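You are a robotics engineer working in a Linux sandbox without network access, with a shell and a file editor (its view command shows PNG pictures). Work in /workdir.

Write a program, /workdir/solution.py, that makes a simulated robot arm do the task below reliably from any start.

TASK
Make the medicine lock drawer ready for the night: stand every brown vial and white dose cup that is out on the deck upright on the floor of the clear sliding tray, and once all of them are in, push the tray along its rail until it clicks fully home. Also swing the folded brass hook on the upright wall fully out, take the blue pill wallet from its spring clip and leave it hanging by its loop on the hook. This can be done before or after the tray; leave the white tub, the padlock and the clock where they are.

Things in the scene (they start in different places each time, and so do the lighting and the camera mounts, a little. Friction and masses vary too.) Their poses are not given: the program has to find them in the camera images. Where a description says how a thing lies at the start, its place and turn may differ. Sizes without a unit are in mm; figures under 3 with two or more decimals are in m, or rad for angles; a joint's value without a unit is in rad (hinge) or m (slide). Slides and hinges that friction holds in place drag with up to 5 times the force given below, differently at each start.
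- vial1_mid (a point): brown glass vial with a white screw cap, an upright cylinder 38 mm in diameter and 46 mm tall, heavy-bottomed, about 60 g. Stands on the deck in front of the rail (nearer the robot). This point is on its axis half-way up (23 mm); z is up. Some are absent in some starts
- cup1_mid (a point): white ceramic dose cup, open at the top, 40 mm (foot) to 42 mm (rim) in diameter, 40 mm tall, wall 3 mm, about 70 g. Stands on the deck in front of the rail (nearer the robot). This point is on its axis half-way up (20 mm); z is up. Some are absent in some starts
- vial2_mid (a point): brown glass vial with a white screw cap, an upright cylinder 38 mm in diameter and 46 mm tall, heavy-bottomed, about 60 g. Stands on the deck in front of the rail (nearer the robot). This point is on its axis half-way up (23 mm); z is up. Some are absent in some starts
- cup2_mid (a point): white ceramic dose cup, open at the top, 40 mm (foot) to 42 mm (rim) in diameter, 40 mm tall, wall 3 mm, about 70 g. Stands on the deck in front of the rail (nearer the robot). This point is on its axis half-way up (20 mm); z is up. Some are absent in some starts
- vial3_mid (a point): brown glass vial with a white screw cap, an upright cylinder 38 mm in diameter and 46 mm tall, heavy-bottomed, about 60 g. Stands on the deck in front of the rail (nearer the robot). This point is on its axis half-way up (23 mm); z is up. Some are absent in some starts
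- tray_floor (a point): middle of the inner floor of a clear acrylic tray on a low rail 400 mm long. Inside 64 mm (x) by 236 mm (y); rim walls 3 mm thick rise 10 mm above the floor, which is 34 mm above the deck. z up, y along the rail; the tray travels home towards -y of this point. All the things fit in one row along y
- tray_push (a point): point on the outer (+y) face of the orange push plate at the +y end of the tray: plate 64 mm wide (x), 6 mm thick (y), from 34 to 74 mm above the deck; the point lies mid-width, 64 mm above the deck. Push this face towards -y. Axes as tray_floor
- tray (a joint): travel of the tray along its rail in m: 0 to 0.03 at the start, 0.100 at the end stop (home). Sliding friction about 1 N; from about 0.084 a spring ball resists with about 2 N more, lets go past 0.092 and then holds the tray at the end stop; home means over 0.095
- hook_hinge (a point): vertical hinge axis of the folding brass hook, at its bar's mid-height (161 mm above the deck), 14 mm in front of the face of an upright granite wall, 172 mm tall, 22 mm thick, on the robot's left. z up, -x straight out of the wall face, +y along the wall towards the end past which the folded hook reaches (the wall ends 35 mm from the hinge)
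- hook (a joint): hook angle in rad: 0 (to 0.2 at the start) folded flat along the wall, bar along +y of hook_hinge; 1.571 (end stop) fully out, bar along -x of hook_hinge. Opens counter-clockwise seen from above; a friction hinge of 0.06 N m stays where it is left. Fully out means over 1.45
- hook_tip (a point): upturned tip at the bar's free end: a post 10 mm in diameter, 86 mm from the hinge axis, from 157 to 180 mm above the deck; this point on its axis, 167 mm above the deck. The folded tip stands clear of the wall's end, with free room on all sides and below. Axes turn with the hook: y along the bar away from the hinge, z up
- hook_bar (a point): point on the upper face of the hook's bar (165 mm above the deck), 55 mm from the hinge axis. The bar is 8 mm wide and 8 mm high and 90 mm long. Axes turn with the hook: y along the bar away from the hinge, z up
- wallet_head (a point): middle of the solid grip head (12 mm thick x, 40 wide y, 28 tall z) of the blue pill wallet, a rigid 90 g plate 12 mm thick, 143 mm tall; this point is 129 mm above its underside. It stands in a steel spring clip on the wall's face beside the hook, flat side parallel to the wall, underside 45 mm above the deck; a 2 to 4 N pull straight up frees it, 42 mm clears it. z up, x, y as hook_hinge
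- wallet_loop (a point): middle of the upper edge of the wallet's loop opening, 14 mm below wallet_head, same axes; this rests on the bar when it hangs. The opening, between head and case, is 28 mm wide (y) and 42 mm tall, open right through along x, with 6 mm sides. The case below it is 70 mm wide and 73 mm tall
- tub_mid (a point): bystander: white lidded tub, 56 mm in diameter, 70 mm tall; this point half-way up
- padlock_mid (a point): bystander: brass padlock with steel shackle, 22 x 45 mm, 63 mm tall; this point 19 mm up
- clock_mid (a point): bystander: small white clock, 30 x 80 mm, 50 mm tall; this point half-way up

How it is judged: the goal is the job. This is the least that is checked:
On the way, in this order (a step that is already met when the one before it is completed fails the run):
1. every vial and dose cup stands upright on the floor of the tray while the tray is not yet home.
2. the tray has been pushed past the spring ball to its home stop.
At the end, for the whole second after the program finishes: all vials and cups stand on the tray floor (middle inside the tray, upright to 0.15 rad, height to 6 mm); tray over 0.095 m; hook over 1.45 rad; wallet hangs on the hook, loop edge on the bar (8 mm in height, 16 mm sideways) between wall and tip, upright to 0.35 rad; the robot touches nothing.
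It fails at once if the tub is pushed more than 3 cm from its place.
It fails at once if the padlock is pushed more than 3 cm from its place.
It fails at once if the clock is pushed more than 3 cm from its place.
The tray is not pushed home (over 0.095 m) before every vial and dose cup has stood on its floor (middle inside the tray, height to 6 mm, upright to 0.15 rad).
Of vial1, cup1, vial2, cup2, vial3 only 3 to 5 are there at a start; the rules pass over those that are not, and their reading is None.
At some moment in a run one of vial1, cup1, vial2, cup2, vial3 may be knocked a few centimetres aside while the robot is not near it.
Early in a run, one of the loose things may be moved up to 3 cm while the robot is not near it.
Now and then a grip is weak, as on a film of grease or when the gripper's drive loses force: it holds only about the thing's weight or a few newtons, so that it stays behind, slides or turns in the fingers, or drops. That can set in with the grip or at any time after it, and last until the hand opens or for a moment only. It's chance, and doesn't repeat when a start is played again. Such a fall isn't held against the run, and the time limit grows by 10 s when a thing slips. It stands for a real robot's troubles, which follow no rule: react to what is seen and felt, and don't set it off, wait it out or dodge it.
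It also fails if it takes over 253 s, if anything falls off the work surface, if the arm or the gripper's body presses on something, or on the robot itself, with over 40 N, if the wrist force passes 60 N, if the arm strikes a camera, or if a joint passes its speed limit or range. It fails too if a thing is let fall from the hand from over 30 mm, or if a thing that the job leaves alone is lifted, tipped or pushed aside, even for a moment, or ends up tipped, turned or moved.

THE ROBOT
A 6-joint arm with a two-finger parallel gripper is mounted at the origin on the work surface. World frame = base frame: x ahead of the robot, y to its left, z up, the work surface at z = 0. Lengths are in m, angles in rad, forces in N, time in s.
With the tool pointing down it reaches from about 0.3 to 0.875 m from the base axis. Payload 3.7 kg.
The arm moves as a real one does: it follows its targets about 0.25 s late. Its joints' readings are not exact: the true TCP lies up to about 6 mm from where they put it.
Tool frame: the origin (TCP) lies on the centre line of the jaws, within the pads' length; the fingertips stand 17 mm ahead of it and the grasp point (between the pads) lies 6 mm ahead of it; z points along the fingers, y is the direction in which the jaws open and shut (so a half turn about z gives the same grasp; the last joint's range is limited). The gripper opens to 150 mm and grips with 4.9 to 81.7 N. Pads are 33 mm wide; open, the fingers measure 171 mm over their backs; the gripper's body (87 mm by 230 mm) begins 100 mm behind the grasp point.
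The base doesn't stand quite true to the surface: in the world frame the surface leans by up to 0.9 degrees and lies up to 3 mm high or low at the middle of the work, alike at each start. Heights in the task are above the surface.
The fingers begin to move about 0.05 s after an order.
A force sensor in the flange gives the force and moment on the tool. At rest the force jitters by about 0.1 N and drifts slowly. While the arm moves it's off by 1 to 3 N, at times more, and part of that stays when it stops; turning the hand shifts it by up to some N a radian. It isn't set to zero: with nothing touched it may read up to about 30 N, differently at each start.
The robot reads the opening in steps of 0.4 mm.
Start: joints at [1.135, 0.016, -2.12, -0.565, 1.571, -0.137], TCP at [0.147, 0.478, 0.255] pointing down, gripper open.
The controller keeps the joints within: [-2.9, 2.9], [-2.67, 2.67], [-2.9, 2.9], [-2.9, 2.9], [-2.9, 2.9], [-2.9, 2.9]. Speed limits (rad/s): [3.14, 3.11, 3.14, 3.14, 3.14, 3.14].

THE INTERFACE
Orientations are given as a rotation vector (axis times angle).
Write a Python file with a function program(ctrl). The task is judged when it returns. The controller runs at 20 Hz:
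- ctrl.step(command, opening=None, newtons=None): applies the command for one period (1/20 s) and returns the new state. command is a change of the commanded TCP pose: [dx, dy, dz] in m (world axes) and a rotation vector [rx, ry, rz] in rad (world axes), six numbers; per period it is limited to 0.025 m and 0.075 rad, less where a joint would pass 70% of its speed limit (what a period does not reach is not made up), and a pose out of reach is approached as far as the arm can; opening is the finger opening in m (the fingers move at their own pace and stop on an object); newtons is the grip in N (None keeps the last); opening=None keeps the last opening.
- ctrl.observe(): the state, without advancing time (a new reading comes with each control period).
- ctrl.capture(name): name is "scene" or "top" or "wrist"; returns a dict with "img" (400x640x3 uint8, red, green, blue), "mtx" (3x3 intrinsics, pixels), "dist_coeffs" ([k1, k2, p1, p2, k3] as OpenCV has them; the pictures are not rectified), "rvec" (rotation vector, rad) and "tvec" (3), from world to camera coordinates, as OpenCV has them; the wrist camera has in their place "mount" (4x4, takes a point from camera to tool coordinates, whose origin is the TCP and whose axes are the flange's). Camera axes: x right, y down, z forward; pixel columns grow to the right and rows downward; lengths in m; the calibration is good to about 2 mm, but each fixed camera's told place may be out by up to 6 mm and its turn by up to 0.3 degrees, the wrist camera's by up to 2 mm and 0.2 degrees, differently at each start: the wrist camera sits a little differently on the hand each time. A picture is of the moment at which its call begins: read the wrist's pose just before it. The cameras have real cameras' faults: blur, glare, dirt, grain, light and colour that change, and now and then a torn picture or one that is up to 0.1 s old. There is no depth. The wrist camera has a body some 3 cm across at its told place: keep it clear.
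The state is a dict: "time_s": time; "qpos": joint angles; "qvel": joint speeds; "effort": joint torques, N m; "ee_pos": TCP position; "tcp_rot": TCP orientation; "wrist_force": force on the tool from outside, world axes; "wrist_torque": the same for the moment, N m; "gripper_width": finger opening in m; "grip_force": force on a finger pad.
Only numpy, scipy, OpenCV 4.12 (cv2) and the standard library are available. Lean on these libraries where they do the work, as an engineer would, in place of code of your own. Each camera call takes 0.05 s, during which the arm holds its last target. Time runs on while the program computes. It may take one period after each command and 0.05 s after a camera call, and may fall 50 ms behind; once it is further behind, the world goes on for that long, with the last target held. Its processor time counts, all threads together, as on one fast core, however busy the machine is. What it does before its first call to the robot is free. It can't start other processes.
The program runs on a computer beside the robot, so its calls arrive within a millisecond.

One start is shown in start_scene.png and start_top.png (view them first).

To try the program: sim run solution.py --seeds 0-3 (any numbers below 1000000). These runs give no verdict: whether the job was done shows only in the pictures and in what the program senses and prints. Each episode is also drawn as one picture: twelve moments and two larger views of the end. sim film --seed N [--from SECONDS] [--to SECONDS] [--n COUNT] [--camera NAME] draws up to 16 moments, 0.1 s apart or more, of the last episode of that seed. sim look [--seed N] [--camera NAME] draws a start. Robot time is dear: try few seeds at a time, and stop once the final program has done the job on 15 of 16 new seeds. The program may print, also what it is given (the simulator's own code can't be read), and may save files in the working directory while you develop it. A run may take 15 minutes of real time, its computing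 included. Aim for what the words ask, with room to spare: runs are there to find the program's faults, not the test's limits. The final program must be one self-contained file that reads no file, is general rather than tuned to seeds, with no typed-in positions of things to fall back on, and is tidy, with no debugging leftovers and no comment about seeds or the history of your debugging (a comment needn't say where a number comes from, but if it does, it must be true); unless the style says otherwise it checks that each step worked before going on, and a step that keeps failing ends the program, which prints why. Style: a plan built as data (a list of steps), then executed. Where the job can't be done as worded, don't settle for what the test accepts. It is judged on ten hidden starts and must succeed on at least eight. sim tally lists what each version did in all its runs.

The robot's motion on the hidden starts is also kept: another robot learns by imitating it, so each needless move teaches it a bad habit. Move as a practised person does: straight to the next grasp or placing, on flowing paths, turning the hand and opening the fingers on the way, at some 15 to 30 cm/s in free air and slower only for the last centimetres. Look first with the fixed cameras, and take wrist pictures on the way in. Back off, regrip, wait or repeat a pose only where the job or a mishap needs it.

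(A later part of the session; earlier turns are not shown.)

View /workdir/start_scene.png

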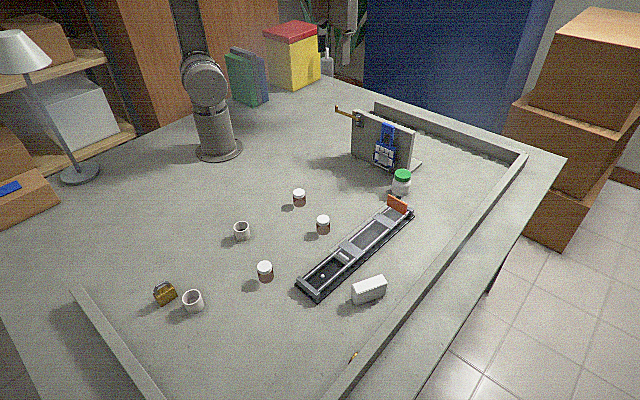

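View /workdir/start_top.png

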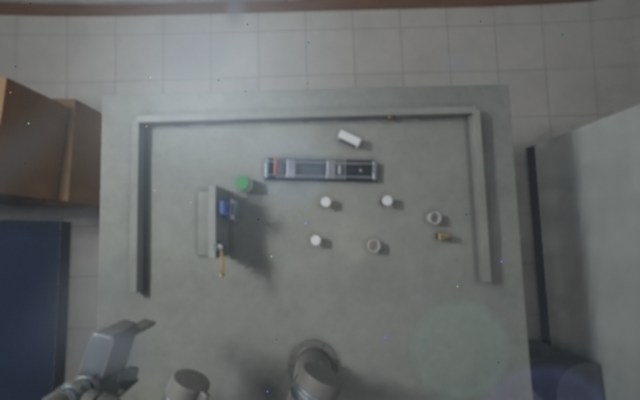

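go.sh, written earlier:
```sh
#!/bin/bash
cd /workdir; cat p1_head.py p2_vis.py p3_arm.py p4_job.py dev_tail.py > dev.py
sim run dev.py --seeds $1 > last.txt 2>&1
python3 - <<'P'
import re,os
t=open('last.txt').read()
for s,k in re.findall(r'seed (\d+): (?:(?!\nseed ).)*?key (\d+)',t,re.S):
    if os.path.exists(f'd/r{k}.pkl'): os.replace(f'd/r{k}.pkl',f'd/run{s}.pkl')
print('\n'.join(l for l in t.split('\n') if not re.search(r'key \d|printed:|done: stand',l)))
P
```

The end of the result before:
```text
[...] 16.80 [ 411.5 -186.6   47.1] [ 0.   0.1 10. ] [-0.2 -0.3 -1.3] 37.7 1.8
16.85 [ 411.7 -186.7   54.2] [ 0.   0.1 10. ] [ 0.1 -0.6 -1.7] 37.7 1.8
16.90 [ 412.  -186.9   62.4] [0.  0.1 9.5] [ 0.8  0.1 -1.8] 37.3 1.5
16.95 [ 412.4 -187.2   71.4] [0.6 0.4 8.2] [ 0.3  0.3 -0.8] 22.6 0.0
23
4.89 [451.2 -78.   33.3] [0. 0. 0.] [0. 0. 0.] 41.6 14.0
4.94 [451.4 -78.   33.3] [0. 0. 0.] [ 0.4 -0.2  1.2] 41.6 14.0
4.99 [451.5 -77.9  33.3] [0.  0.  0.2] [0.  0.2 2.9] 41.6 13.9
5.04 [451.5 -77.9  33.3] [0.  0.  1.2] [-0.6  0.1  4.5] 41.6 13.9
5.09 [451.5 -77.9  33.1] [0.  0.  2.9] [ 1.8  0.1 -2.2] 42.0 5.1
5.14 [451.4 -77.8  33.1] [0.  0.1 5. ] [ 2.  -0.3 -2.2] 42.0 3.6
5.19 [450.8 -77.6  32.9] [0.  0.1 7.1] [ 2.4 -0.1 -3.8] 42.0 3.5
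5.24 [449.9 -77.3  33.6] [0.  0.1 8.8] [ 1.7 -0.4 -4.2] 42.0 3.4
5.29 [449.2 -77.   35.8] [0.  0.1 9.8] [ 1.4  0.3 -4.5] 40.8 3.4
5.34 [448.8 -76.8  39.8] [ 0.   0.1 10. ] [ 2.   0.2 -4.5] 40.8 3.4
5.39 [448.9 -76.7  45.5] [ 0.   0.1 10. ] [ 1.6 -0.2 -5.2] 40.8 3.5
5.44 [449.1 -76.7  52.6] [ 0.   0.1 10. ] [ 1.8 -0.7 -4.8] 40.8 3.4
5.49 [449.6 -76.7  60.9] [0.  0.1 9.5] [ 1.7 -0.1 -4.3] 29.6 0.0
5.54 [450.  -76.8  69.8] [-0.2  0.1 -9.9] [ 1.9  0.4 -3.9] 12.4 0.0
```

```bash
cd /workdir; ls; wc -l p*.py; cat p1_head.py p2_vis.py
```

```bash
cd /workdir; cat p3_arm.py; cat go.sh rep.py u.py dev_tail.py
```

```bash
cd /workdir; head -c 28000 p4_job.py
```

```bash
cd /workdir; tail -c +28001 p4_job.py
```

```text
arm.py
d
dev.py
dev_tail.py
go.sh
inject_cup.py
inject_lay.py
kin.py
last.txt
p1_head.py
p2_vis.py
p3_arm.py
p4_job.py
pics
probe.py
probe2.py
probe3.py
probe3_main.py
rep.py
start_scene.png
start_top.png
t1.py
t10.py
t11.py
t2.py
t3.py
t4.py
t5.py
t6.py
t7.py
t8.py
t9.py
u.py
v
vis.py
   67 p1_head.py
  338 p2_vis.py
  224 p3_arm.py
  790 p4_job.py
   13 probe.py
   34 probe2.py
  257 probe3.py
   21 probe3_main.py
 1744 total
"""Load the medicine tray, push it home, swing the hook out and hang the pill wallet on it.

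The fixed cameras give a first map of the deck, from which the plan (a list of steps) is built.
Each step sharpens its target with wrist pictures taken on the way in, and checks its result.
Everything is worked out in the deck frame: the world frame levelled to the work surface.
A pose is (x, y, z, yaw); lengths are in m, except in the edge models, which are written in mm.
"""
import itertools
from collections import deque
from dataclasses import dataclass, field

import cv2
import numpy as np
from scipy.spatial.transform import Rotation

cv2.setNumThreads(1)

MM = 0.001
UP = np.array([0.0, 0.0, 1.0])

# Lean and height of the work surface as the arm reads them, measured by touch.
DECK_TURN = Rotation.from_rotvec([-0.0137, 0.0015, 0.0]).as_matrix()
DECK_ORIGIN = np.array([0.0, 0.0, -0.001])

# Gripper
FINGERTIP = 0.017           # ahead of the TCP
PAD_HALF_WIDTH = 0.0165
FINGER_THICKNESS = 0.0105

# Things
HEIGHT = {"vial": 0.046, "cup": 0.040}
DIAMETER = {"vial": 0.038, "cup": 0.042}
TRAY_FLOOR = 0.034
TRAY_TRAVEL = 0.100
PLATE_FACE = 0.124          # from the middle of the tray
HINGE_HEIGHT = 0.161
WALLET_TOP = 0.188


def turned(yaw):
    c, s = np.cos(yaw), np.sin(yaw)
    return np.array([[c, -s, 0], [s, c, 0], [0, 0, 1.0]])


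def outer(pose, x=0.0, y=0.0, z=0.0):
    """Deck coordinates of a point given in the frame of pose."""
    return pose[:3] + turned(pose[3]) @ (x, y, z)


def inner(pose, points):
    """Coordinates, in the frame of pose, of points given in the deck frame."""
    return (points - pose[:3]) @ turned(pose[3])


def at_height(point, z):
    return np.array([point[0], point[1], z])


def apart(a, b):
    """Horizontal distance."""
    return float(np.hypot(a[0] - b[0], a[1] - b[1]))


def box_corners(xs, ys, zs):
    return np.array(list(itertools.product(xs, ys, zs)))


# ---------------------------------------------------------------- edge models
# A model has one row per edge sample: point, tangent, inward direction, cue.
# The cue says how the inward side differs: brighter, redder, different, or brighter unless shaded.

BRIGHT, WARM, ANY, PALE = range(4)


def line(a, b, inward, cue, count):
    a, b = np.array(a, float), np.array(b, float)
    points = a + (np.arange(count)[:, None] + 0.5) / count * (b - a)
    rest = np.r_[(b - a) / np.linalg.norm(b - a), inward, cue]
    return np.c_[points * MM, np.tile(rest, (count, 1))]


def rectangle(x, y, z, cue, nx, ny, sign=1):
    return np.vstack([line((x[0], y[0], z), (x[1], y[0], z), (0, sign, 0), cue, nx),
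                      line((x[0], y[1], z), (x[1], y[1], z), (0, -sign, 0), cue, nx),
                      line((x[0], y[0], z), (x[0], y[1], z), (sign, 0, 0), cue, ny),
                      line((x[1], y[0], z), (x[1], y[1], z), (-sign, 0, 0), cue, ny)])


def circle(centre, radius, cue, count, sign=1):
    angles = np.arange(count) * 2 * np.pi / count
    out = np.c_[np.cos(angles), np.sin(angles), np.zeros(count)]
    return np.c_[(centre + radius * out) * MM, np.cross(UP, out), -sign * out, np.full(count, cue)]


def moved(model, shift=(0, 0, 0), turn=np.eye(3)):
    return np.c_[model[:, :3] @ turn.T + shift, model[:, 3:6] @ turn.T, model[:, 6:9] @ turn.T, model[:, 9]]


# Origin at the middle of the foot.
TOPS = {"vial": circle((0, 0, 46), 18.7, PALE, 40),
        "cup": np.vstack([circle((0, 0, 40), 21.3, BRIGHT, 26), circle((0, 0, 40), 17.5, BRIGHT, 26, -1)])}
ONTO_SIDE = Rotation.from_euler("y", np.pi / 2).as_matrix()
LYING_MOUTH = moved(TOPS["cup"], (-0.02, 0, 0.021), ONTO_SIDE)
# Origin at the middle of the tray floor: the carriage blocks seen through it, the plate, the rail's rods.
BLOCKS = np.vstack([rectangle((-31, 31), (y - 15, y + 15), -4, BRIGHT, 10, 4) for y in (-70, 70)])
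PLATE = rectangle((-32, 32), (118, 124), 40, WARM, 10, 3)
RODS = np.vstack([line((x + 3 * s, a, -12), (x + 3 * s, b, -12), (-s, 0, 0), BRIGHT, 5)
                  for x in (-24, 24) for s in (-1, 1) for a, b in ((-50, 50), (-200, -125))])
RAIL_SIDES = [line((40 * s, -210, -28), (40 * s, 130, -28), (s, 0, 0), BRIGHT, 16) for s in (-1, 1)]
TRAY = np.vstack([BLOCKS, PLATE, RODS])
# Origin at the middle of the rail: its end blocks and the spring ball.
RAIL_ENDS = np.vstack([rectangle((-33, 33), (y - 6, y + 6), -2, BRIGHT, 10, 2) for y in (-190, 190)]
                      + [circle((0, -136, -12), 5.5, BRIGHT, 16)])
# Origin on the hinge axis at the bar's mid-height.
WALL = np.vstack([rectangle((14, 36), (-185, 35), 11, ANY, 5, 18), circle((0, 0, 10), 7.5, ANY, 20)])
BAR = np.vstack([line((4 * s, 12, 2), (4 * s, 80, 2), (-s, 0, 0), WARM, 14) for s in (-1, 1)]
                + [circle((0, 86, 14), 5, WARM, 12)])
CLIP = np.array([-0.009, -0.120, WALLET_TOP - HINGE_HEIGHT])
# Origin at the middle of the wallet's top face.
HEAD = rectangle((-6, 6), (-20, 20), 0, WARM, 6, 12, -1)
WALLET_SIDES = np.vstack([line((0, s * y, a), (0, s * y, b), (0, s, 0), WARM, 10)
                          for s in (-1, 1) for y, a, b in ((22, -68, 0), (37, -140, -72))]
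                         + [line((6, -18, 0), (6, 18, 0), (0, 0, 1), WARM, 8)])


def lying_outline(kind, pose, eye):
    """A toppled vial or cup as seen from eye. The origin is under its middle, x points to its top."""
    half, radius = HEIGHT[kind] / 2 / MM, {"vial": 19, "cup": 20.3}[kind]
    to_eye = inner(pose, eye) / MM - (0, 0, radius)
    facing = to_eye * (0, 1, 1) / np.linalg.norm(to_eye[1:])
    across = np.cross(facing, (1, 0, 0))

    def sides(a, b, r, cue, count):
        return [line(s * r * across + (a, 0, 0), s * r * across + (b, 0, 0), -s * across, cue, count) for s in (-1, 1)]

    def hoop(x, r, cue, towards):
        edges = moved(circle((0, 0, x), r, cue, 32), turn=ONTO_SIDE)
        return edges[edges[:, :3] @ towards > 0.25 * r * MM]

    def end(s, r, cue):
        """The half of an end's rim that is on the outline."""
        edges = hoop(s * half, r, cue, -facing if s * to_eye[0] > half else facing)
        edges[:, 6:9] = (-s, 0, 0)
        return edges

    if kind == "vial":
        collar = hoop(half - 12, radius, WARM, facing)
        collar[:, 6:9] = (-1, 0, 0)
        edges = [*sides(-half, half - 12, radius, WARM, 10), *sides(half - 12, half, 17.5, PALE, 4),
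                 end(-1, radius, WARM), end(1, 17.5, PALE), collar]
    else:
        edges = [*sides(-half, half, radius, PALE, 12), end(-1, radius, PALE), end(1, radius + 1, PALE)]
        edges += [hoop(s * half, radius, ANY, facing) for s in (-1, 1) if s * to_eye[0] > half + 30]
    return moved(np.vstack(edges), radius * MM * UP)


def finger_outline(opening):
    """The outline of both fingertips as the wrist camera sees it, in the tool frame."""
    edges = []
    for s in (-1, 1):
        y = s * opening / 2 / MM
        edges += [line((-12, y, 15), (12, y, 15), (0, 0, 1), BRIGHT, 10),
                  line((-14, y, -12), (-14, y, 14), (-1, 0, 0), BRIGHT, 10),
                  line((16, y + 10.5 * s, 4), (16, y + 10.5 * s, 15), (0, s, 0), ANY, 5),
                  line((16, y + 4 * s, 15), (16, y + 9 * s, 15), (0, 0, 1), ANY, 4)]
    return np.vstack(edges)


# ---------------------------------------------------------------- pictures

LOG_LEVELS = np.log(np.arange(256, dtype=np.float32) + 20)
BODY_ROW = 294              # the gripper's body fills the wrist picture below this row


class View:
    """An undistorted picture with its camera pose, prepared for matching edge models."""

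    def __init__(self, shot, turn, eye):
        self.eye = eye
        self.camera = shot["mtx"] @ np.c_[turn.T, -turn.T @ eye]
        self.log = cv2.LUT(cv2.undistort(shot["img"], shot["mtx"], shot["dist_coeffs"]), LOG_LEVELS)
        self.free = np.ones(self.log.shape[:2], np.float32)
        planes = cv2.transform(self.log, np.float32([[1 / 3, 1 / 3, 1 / 3], [1, 0, -1]]))
        planes = cv2.GaussianBlur(planes, (0, 0), 0.9)
        gx, gy = cv2.Sobel(planes, -1, 1, 0), cv2.Sobel(planes, -1, 0, 1)
        power = gx * gx + gy * gy
        noise = np.maximum(6 * np.median(power[80:BODY_ROW:4, 160:480:4].reshape(-1, 2), axis=0), 0.01)
        power = cv2.add(power, (*map(float, noise), 0, 0))
        # Broad edges are easy to find; crisp ones, scaled by the strongest slope nearby, are exact.
        scales = (cv2.pow(p, -0.5) for p in (power, cv2.dilate(power, np.ones((5, 5), np.uint8))))
        self.broad, self.crisp = (cv2.merge([gx * scale, gy * scale]) for scale in scales)

    def project(self, points):
        h = points.reshape(-1, 3) @ self.camera[:, :3].T + self.camera[:, 3]
        return (h[:, :2] / np.maximum(h[:, 2:], 0.01)).astype(np.float32).reshape(*points.shape[:-1], 2)

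    def hide(self, points):
        """Leave out the part of the picture that a convex body covers."""
        cv2.fillConvexPoly(self.free, cv2.convexHull(self.project(points).astype(np.int32)), 0)

    def shows(self, model, pose):
        """How many samples in plain sight pin the model down in its least known direction."""
        inward = model[self.sees(moved(model, pose[:3], turned(pose[3]))[None, :, :3])[0], 6:8]
        return float(np.linalg.eigvalsh(inward.T @ inward)[0])

    def sees(self, points):
        """Whether each point of a grid is in plain sight."""
        return cv2.remap(self.free, self.project(points), None, cv2.INTER_NEAREST) > 0

    def colour(self, points, weights):
        """A mix of the log colour channels at a grid of points, less its median."""
        values = cv2.remap(self.log, self.project(points), None, cv2.INTER_LINEAR) @ np.float32(weights)
        return values - np.median(values)

    def score(self, model, poses, crisp=False):
        """Edge support for the model, at most 1, at each of the poses."""
        sums, counts = np.empty(len(poses)), np.empty(len(poses))
        cue = model[:, 9].astype(int)
        for yaw in np.unique(poses[:, 3]):
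            rows = poses[:, 3] == yaw
            points, along, inward = (model[:, i:i + 3] @ turned(yaw).T for i in (0, 3, 6))
            middle = points + poses[rows, :3].mean(axis=0)
            at, ahead, inside = self.project(np.stack([middle, middle + MM * along, middle + MM * inward]))
            normal = (ahead - at)[:, ::-1] * np.float32([1, -1])
            normal *= np.sign(np.sum(normal * (inside - at), axis=1, keepdims=True))
            normal /= np.linalg.norm(normal, axis=1, keepdims=True) + 1e-9
            pixels = self.project(points + poses[rows, None, :3])
            edges = cv2.remap(self.crisp if crisp else self.broad, pixels, None, cv2.INTER_LINEAR)
            free = cv2.remap(self.free, pixels, None, cv2.INTER_NEAREST)
            bright, warm = (edges[..., i] * normal[:, 0] + edges[..., i + 2] * normal[:, 1] for i in (0, 1))
            either = np.maximum(abs(bright), abs(warm))
            support = np.choose(cue, [bright, warm, either, np.maximum(bright, 0.7 * either)])
            sums[rows], counts[rows] = (support * free).sum(axis=1), free.sum(axis=1)
        return sums / np.maximum(counts, max(0.8 * np.median(counts), 16))

    def fit(self, model, guess, span, step=(0.002, 0.002, 0.002, 0.02), rounds=3):
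        """The best pose within guess +- span, found on ever finer grids, and its score."""
        best, span, step = np.array(guess, float), np.array(span, float), np.array(step, float)
        for level in range(rounds):
            counts = np.round(span / step).astype(int)
            axes = [b + np.arange(-n, n + 1) * s for b, n, s in zip(best, counts, step)]
            poses = np.stack(np.meshgrid(*axes), axis=-1).reshape(-1, 4)
            best = poses[np.argmax(self.score(model, poses, crisp=level > 0))]
            span, step = np.minimum(span, step * 0.8), step * 0.4
        return best, float(self.score(model, best[None])[0])


def fixed_view(shots):
    """The view of a fixed camera, from the median of three pictures or from a single one."""
    shot = dict(shots[0])
    if len(shots) == 3:
        a, b, c = (s["img"] for s in shots)
        shot["img"] = np.maximum(np.minimum(a, b), np.minimum(np.maximum(a, b), c))
    turn = cv2.Rodrigues(shot["rvec"])[0].T
    return View(shot, DECK_TURN.T @ turn, DECK_TURN.T @ (-turn @ shot["tvec"] - DECK_ORIGIN))


def wrist_view(shot, tcp, hand, opening):
    """The view of the wrist camera, with the gripper masked out."""
    shot = dict(shot, img=cv2.medianBlur(shot["img"], 3))
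    view = View(shot, hand @ shot["mount"][:3, :3], tcp + hand @ shot["mount"][:3, 3])
    view.free[BODY_ROW:] = 0
    for side in (-1, 1):
        finger = [(x, side * (opening / 2 + y), z) for x in (-0.018, 0.017)
                  for y, z in ((-0.002, 0.018), (0.011, 0.018), (-0.002, -0.09), (0.019, -0.09))]
        view.hide(tcp + np.array(finger) @ hand.T)
    return view


# ---------------------------------------------------------------- the survey

GRID = 0.002
BASE = np.zeros(4)
GREY, ORANGE, BLUE, YELLOW, GREEN = (1 / 3, 1 / 3, 1 / 3), (1, -1, 0), (-1, 0, 1), (0, 1, -1), (-0.5, 1, -0.5)


def area(pose, xs, ys):
    """A grid of points on the deck, laid out in the frame of pose."""
    x, y = np.meshgrid(np.arange(*xs, GRID), np.arange(*ys, GRID), indexing="ij")
    return at_height(pose, 0) + np.dstack([x, y, np.zeros_like(x)]) @ turned(pose[3]).T


def find_colour(views, weights, grid, size):
    """The grid point around which all the views show most of a colour, and how much."""
    maps = [cv2.GaussianBlur(view.colour(grid, weights), (0, 0), size / GRID) for view in views]
    strength = np.prod(np.maximum(maps, 0), axis=0) ** (1 / len(views))
    best = np.unravel_index(np.argmax(strength), strength.shape)
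    return grid[best], float(strength[best])


def ring_map(view, kind, grid):
    """How well the top of a vial or cup fits, standing at each point of the grid."""
    tops = grid + HEIGHT[kind] * UP
    grey = cv2.GaussianBlur(view.colour(tops, GREY), (0, 0), 1.0)
    gx, gy = cv2.Sobel(grey, -1, 1, 0), cv2.Sobel(grey, -1, 0, 1)
    power = gx * gx + gy * gy
    scale = view.sees(tops) * (power + 6 * np.median(power[::3, ::3]) + 1e-4) ** -0.5
    y, x = np.mgrid[-13:14, -13:14] * GRID
    radius = np.hypot(x, y) + 1e-9
    rings = {"vial": [(0.019, 1)], "cup": [(0.022, 0.5), (0.0155, -0.5)]}[kind]
    bands = [(np.exp(-0.5 * ((radius - r) / 0.0012) ** 2), weight) for r, weight in rings]
    kernel = sum(band / band.sum() * weight for band, weight in bands) / -radius
    slopes = cv2.copyMakeBorder(cv2.merge([gx * scale, gy * scale]), 13, 13, 13, 13, cv2.BORDER_CONSTANT)
    return cv2.matchTemplate(slopes, np.dstack([kernel * x, kernel * y]).astype(np.float32), cv2.TM_CCORR)


def find_standing(grid, scene, top=None):
    """(kind, foot, score) of whatever looks like a vial or cup standing on the grid, best first."""
    scores = np.array([ring_map(scene, kind, grid) for kind in HEIGHT])
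    if top:
        backing = np.max([ring_map(top, kind, grid) for kind in HEIGHT], axis=0)
        scores = 0.75 * scores + 0.25 * cv2.dilate(backing, np.ones((9, 9), np.uint8))
    best = scores.max(axis=0)
    peaks = np.argwhere((best == cv2.dilate(best, np.ones((25, 25), np.uint8))) & (best > 0.5))
    found = [(list(HEIGHT)[scores[:, i, j].argmax()], grid[i, j], float(best[i, j])) for i, j in peaks]
    return sorted(found, key=lambda f: -f[2])


def fit_row(view, kinds, grid, before):
    """Where things stand, in their known order, along the second axis of a grid in the tray.

    Returns a grid point and a score for each. `before` are their last places, which are slightly preferred."""
    maps = {kind: ring_map(view, kind, grid) for kind in set(kinds)}
    columns = np.arange(grid.shape[1])
    follows = (columns[:, None] - columns) * GRID >= 0.034
    total, choices = None, []
    for kind, last in zip(kinds, before):
        value = maps[kind] + 0.15 * (np.linalg.norm((grid - last)[..., :2], axis=2) < 0.006)
        options = np.zeros((len(columns), 1)) if total is None else np.where(follows, total, -np.inf)
        total = value.max(axis=0) + options.max(axis=1)
        choices.append((kind, value.argmax(axis=0), options.argmax(axis=1)))
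    row, column = [], total.argmax()
    for kind, rows, previous in reversed(choices):
        row.append((grid[rows[column], column], float(maps[kind][rows[column], column])))
        column = previous[column]
    return row[::-1]


def brown_on_top(view, foot):
    """Whether there is brown glass where a standing vial would show its cap."""
    grid = area(np.r_[foot, 0], (-0.05, 0.05), (-0.05, 0.05)) + (foot[2] + HEIGHT["vial"]) * UP
    on_cap = np.linalg.norm((grid - foot)[..., :2], axis=2) < 0.014
    return np.percentile(view.colour(grid, ORANGE)[on_cap], 70) > 0.13


def news_map(now, before, grid):
    """How much of a small closed outline has appeared around each point of the grid, from 0 to 1."""
    new, old = (np.sqrt(abs(cv2.cornerMinEigenVal(cv2.GaussianBlur(view.colour(grid, GREY), (0, 0), 2.0), 25)))
                for view in (now, before))
    seen = cv2.erode(now.sees(grid).astype(np.uint8), np.ones((15, 15), np.uint8))
    old *= before.sees(grid)
    return np.maximum(new - old, 0) / (new + old + 0.03) * seen


def fit_lying(views, kind, near):
    """The pose of a toppled vial or cup near a point, fitted to several views at once, and its score."""
    def best(headings, centre, span, step, crisp):
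        shifts = box_corners(*[np.arange(-span, span + step / 2, step)] * 2, [0])
        fits = []
        for heading in headings:
            poses = np.c_[centre + shifts, np.full(len(shifts), heading)]
            scores = np.mean([view.score(lying_outline(kind, np.r_[centre, heading], view.eye), poses, crisp)
                              for view in views], axis=0)
            fits.append((poses[scores.argmax()], float(scores.max())))
        return sorted(fits, key=lambda fit: -fit[1])

    rough = best(np.arange(24) * np.pi / 12, near, 0.03, 0.002, False)[:6]
    return max((best(pose[3] + np.linspace(-0.12, 0.12, 5), pose[:3], 0.002, 0.0005, True)[0] for pose, _ in rough),
               key=lambda fit: fit[1])


def blend(fits):
    """The mean of (value, score) fits, the better ones counting far more, and the best score."""
    values, scores = zip(*fits)
    return np.average(values, axis=0, weights=np.maximum(scores, 0.01) ** 4), max(scores)


def find_tray(scene, top):
    """The tray's pose, that pose by the scene camera alone, how far it has yet to travel, and the score."""
    plate, _ = find_colour((scene, top), ORANGE, area(BASE, (0.45, 0.9), (-0.3, 0.35)) + 0.058 * UP, 0.012)
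    poses, travels = [], []
    for view, parts in ((scene, [TRAY, RAIL_SIDES[1]]), (top, [BLOCKS, PLATE, *RAIL_SIDES])):
        pose, score = view.fit(moved(np.vstack(parts), (0, -PLATE_FACE, 0)), (*plate[:2], TRAY_FLOOR, 0),
                               (0.018, 0.018, 0, 0.21), (0.003, 0.003, 1, 0.015))
        pose = np.r_[outer(pose, y=-PLATE_FACE), pose[3]]
        poses.append((pose, score))
        left = np.arange(0.064, 0.104, 0.0005)
        scores = view.score(RAIL_ENDS, np.array([np.r_[outer(pose, y=TRAY_TRAVEL / 2 - d), pose[3]] for d in left]))
        travels.append((left[scores.argmax()], scores.max()))
    pose, score = blend(poses)
    return pose, poses[0][0], float(blend(travels)[0]), score


def find_wall(scene, top):
    """The pose of the hook's hinge on the wall, and the score of the fit."""
    wallet, _ = find_colour((scene, top), BLUE, area(BASE, (0.25, 0.8), (0.05, 0.55)) + 0.17 * UP, 0.012)
    fits = []
    for view, wallet_model in ((scene, WALLET_SIDES), (top, HEAD)):
        model = np.vstack([moved(WALL, -CLIP), wallet_model, moved(BAR[::2], -CLIP, turned(0.1))])
        pose, score = view.fit(model, (*wallet[:2], WALLET_TOP, np.pi / 2 + 0.1), (0.024, 0.024, 0, 0.54),
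                               (0.004, 0.004, 1, 0.03))
        fits.append((np.r_[outer(pose, *-CLIP), pose[3]], score))
    return blend(fits)
```

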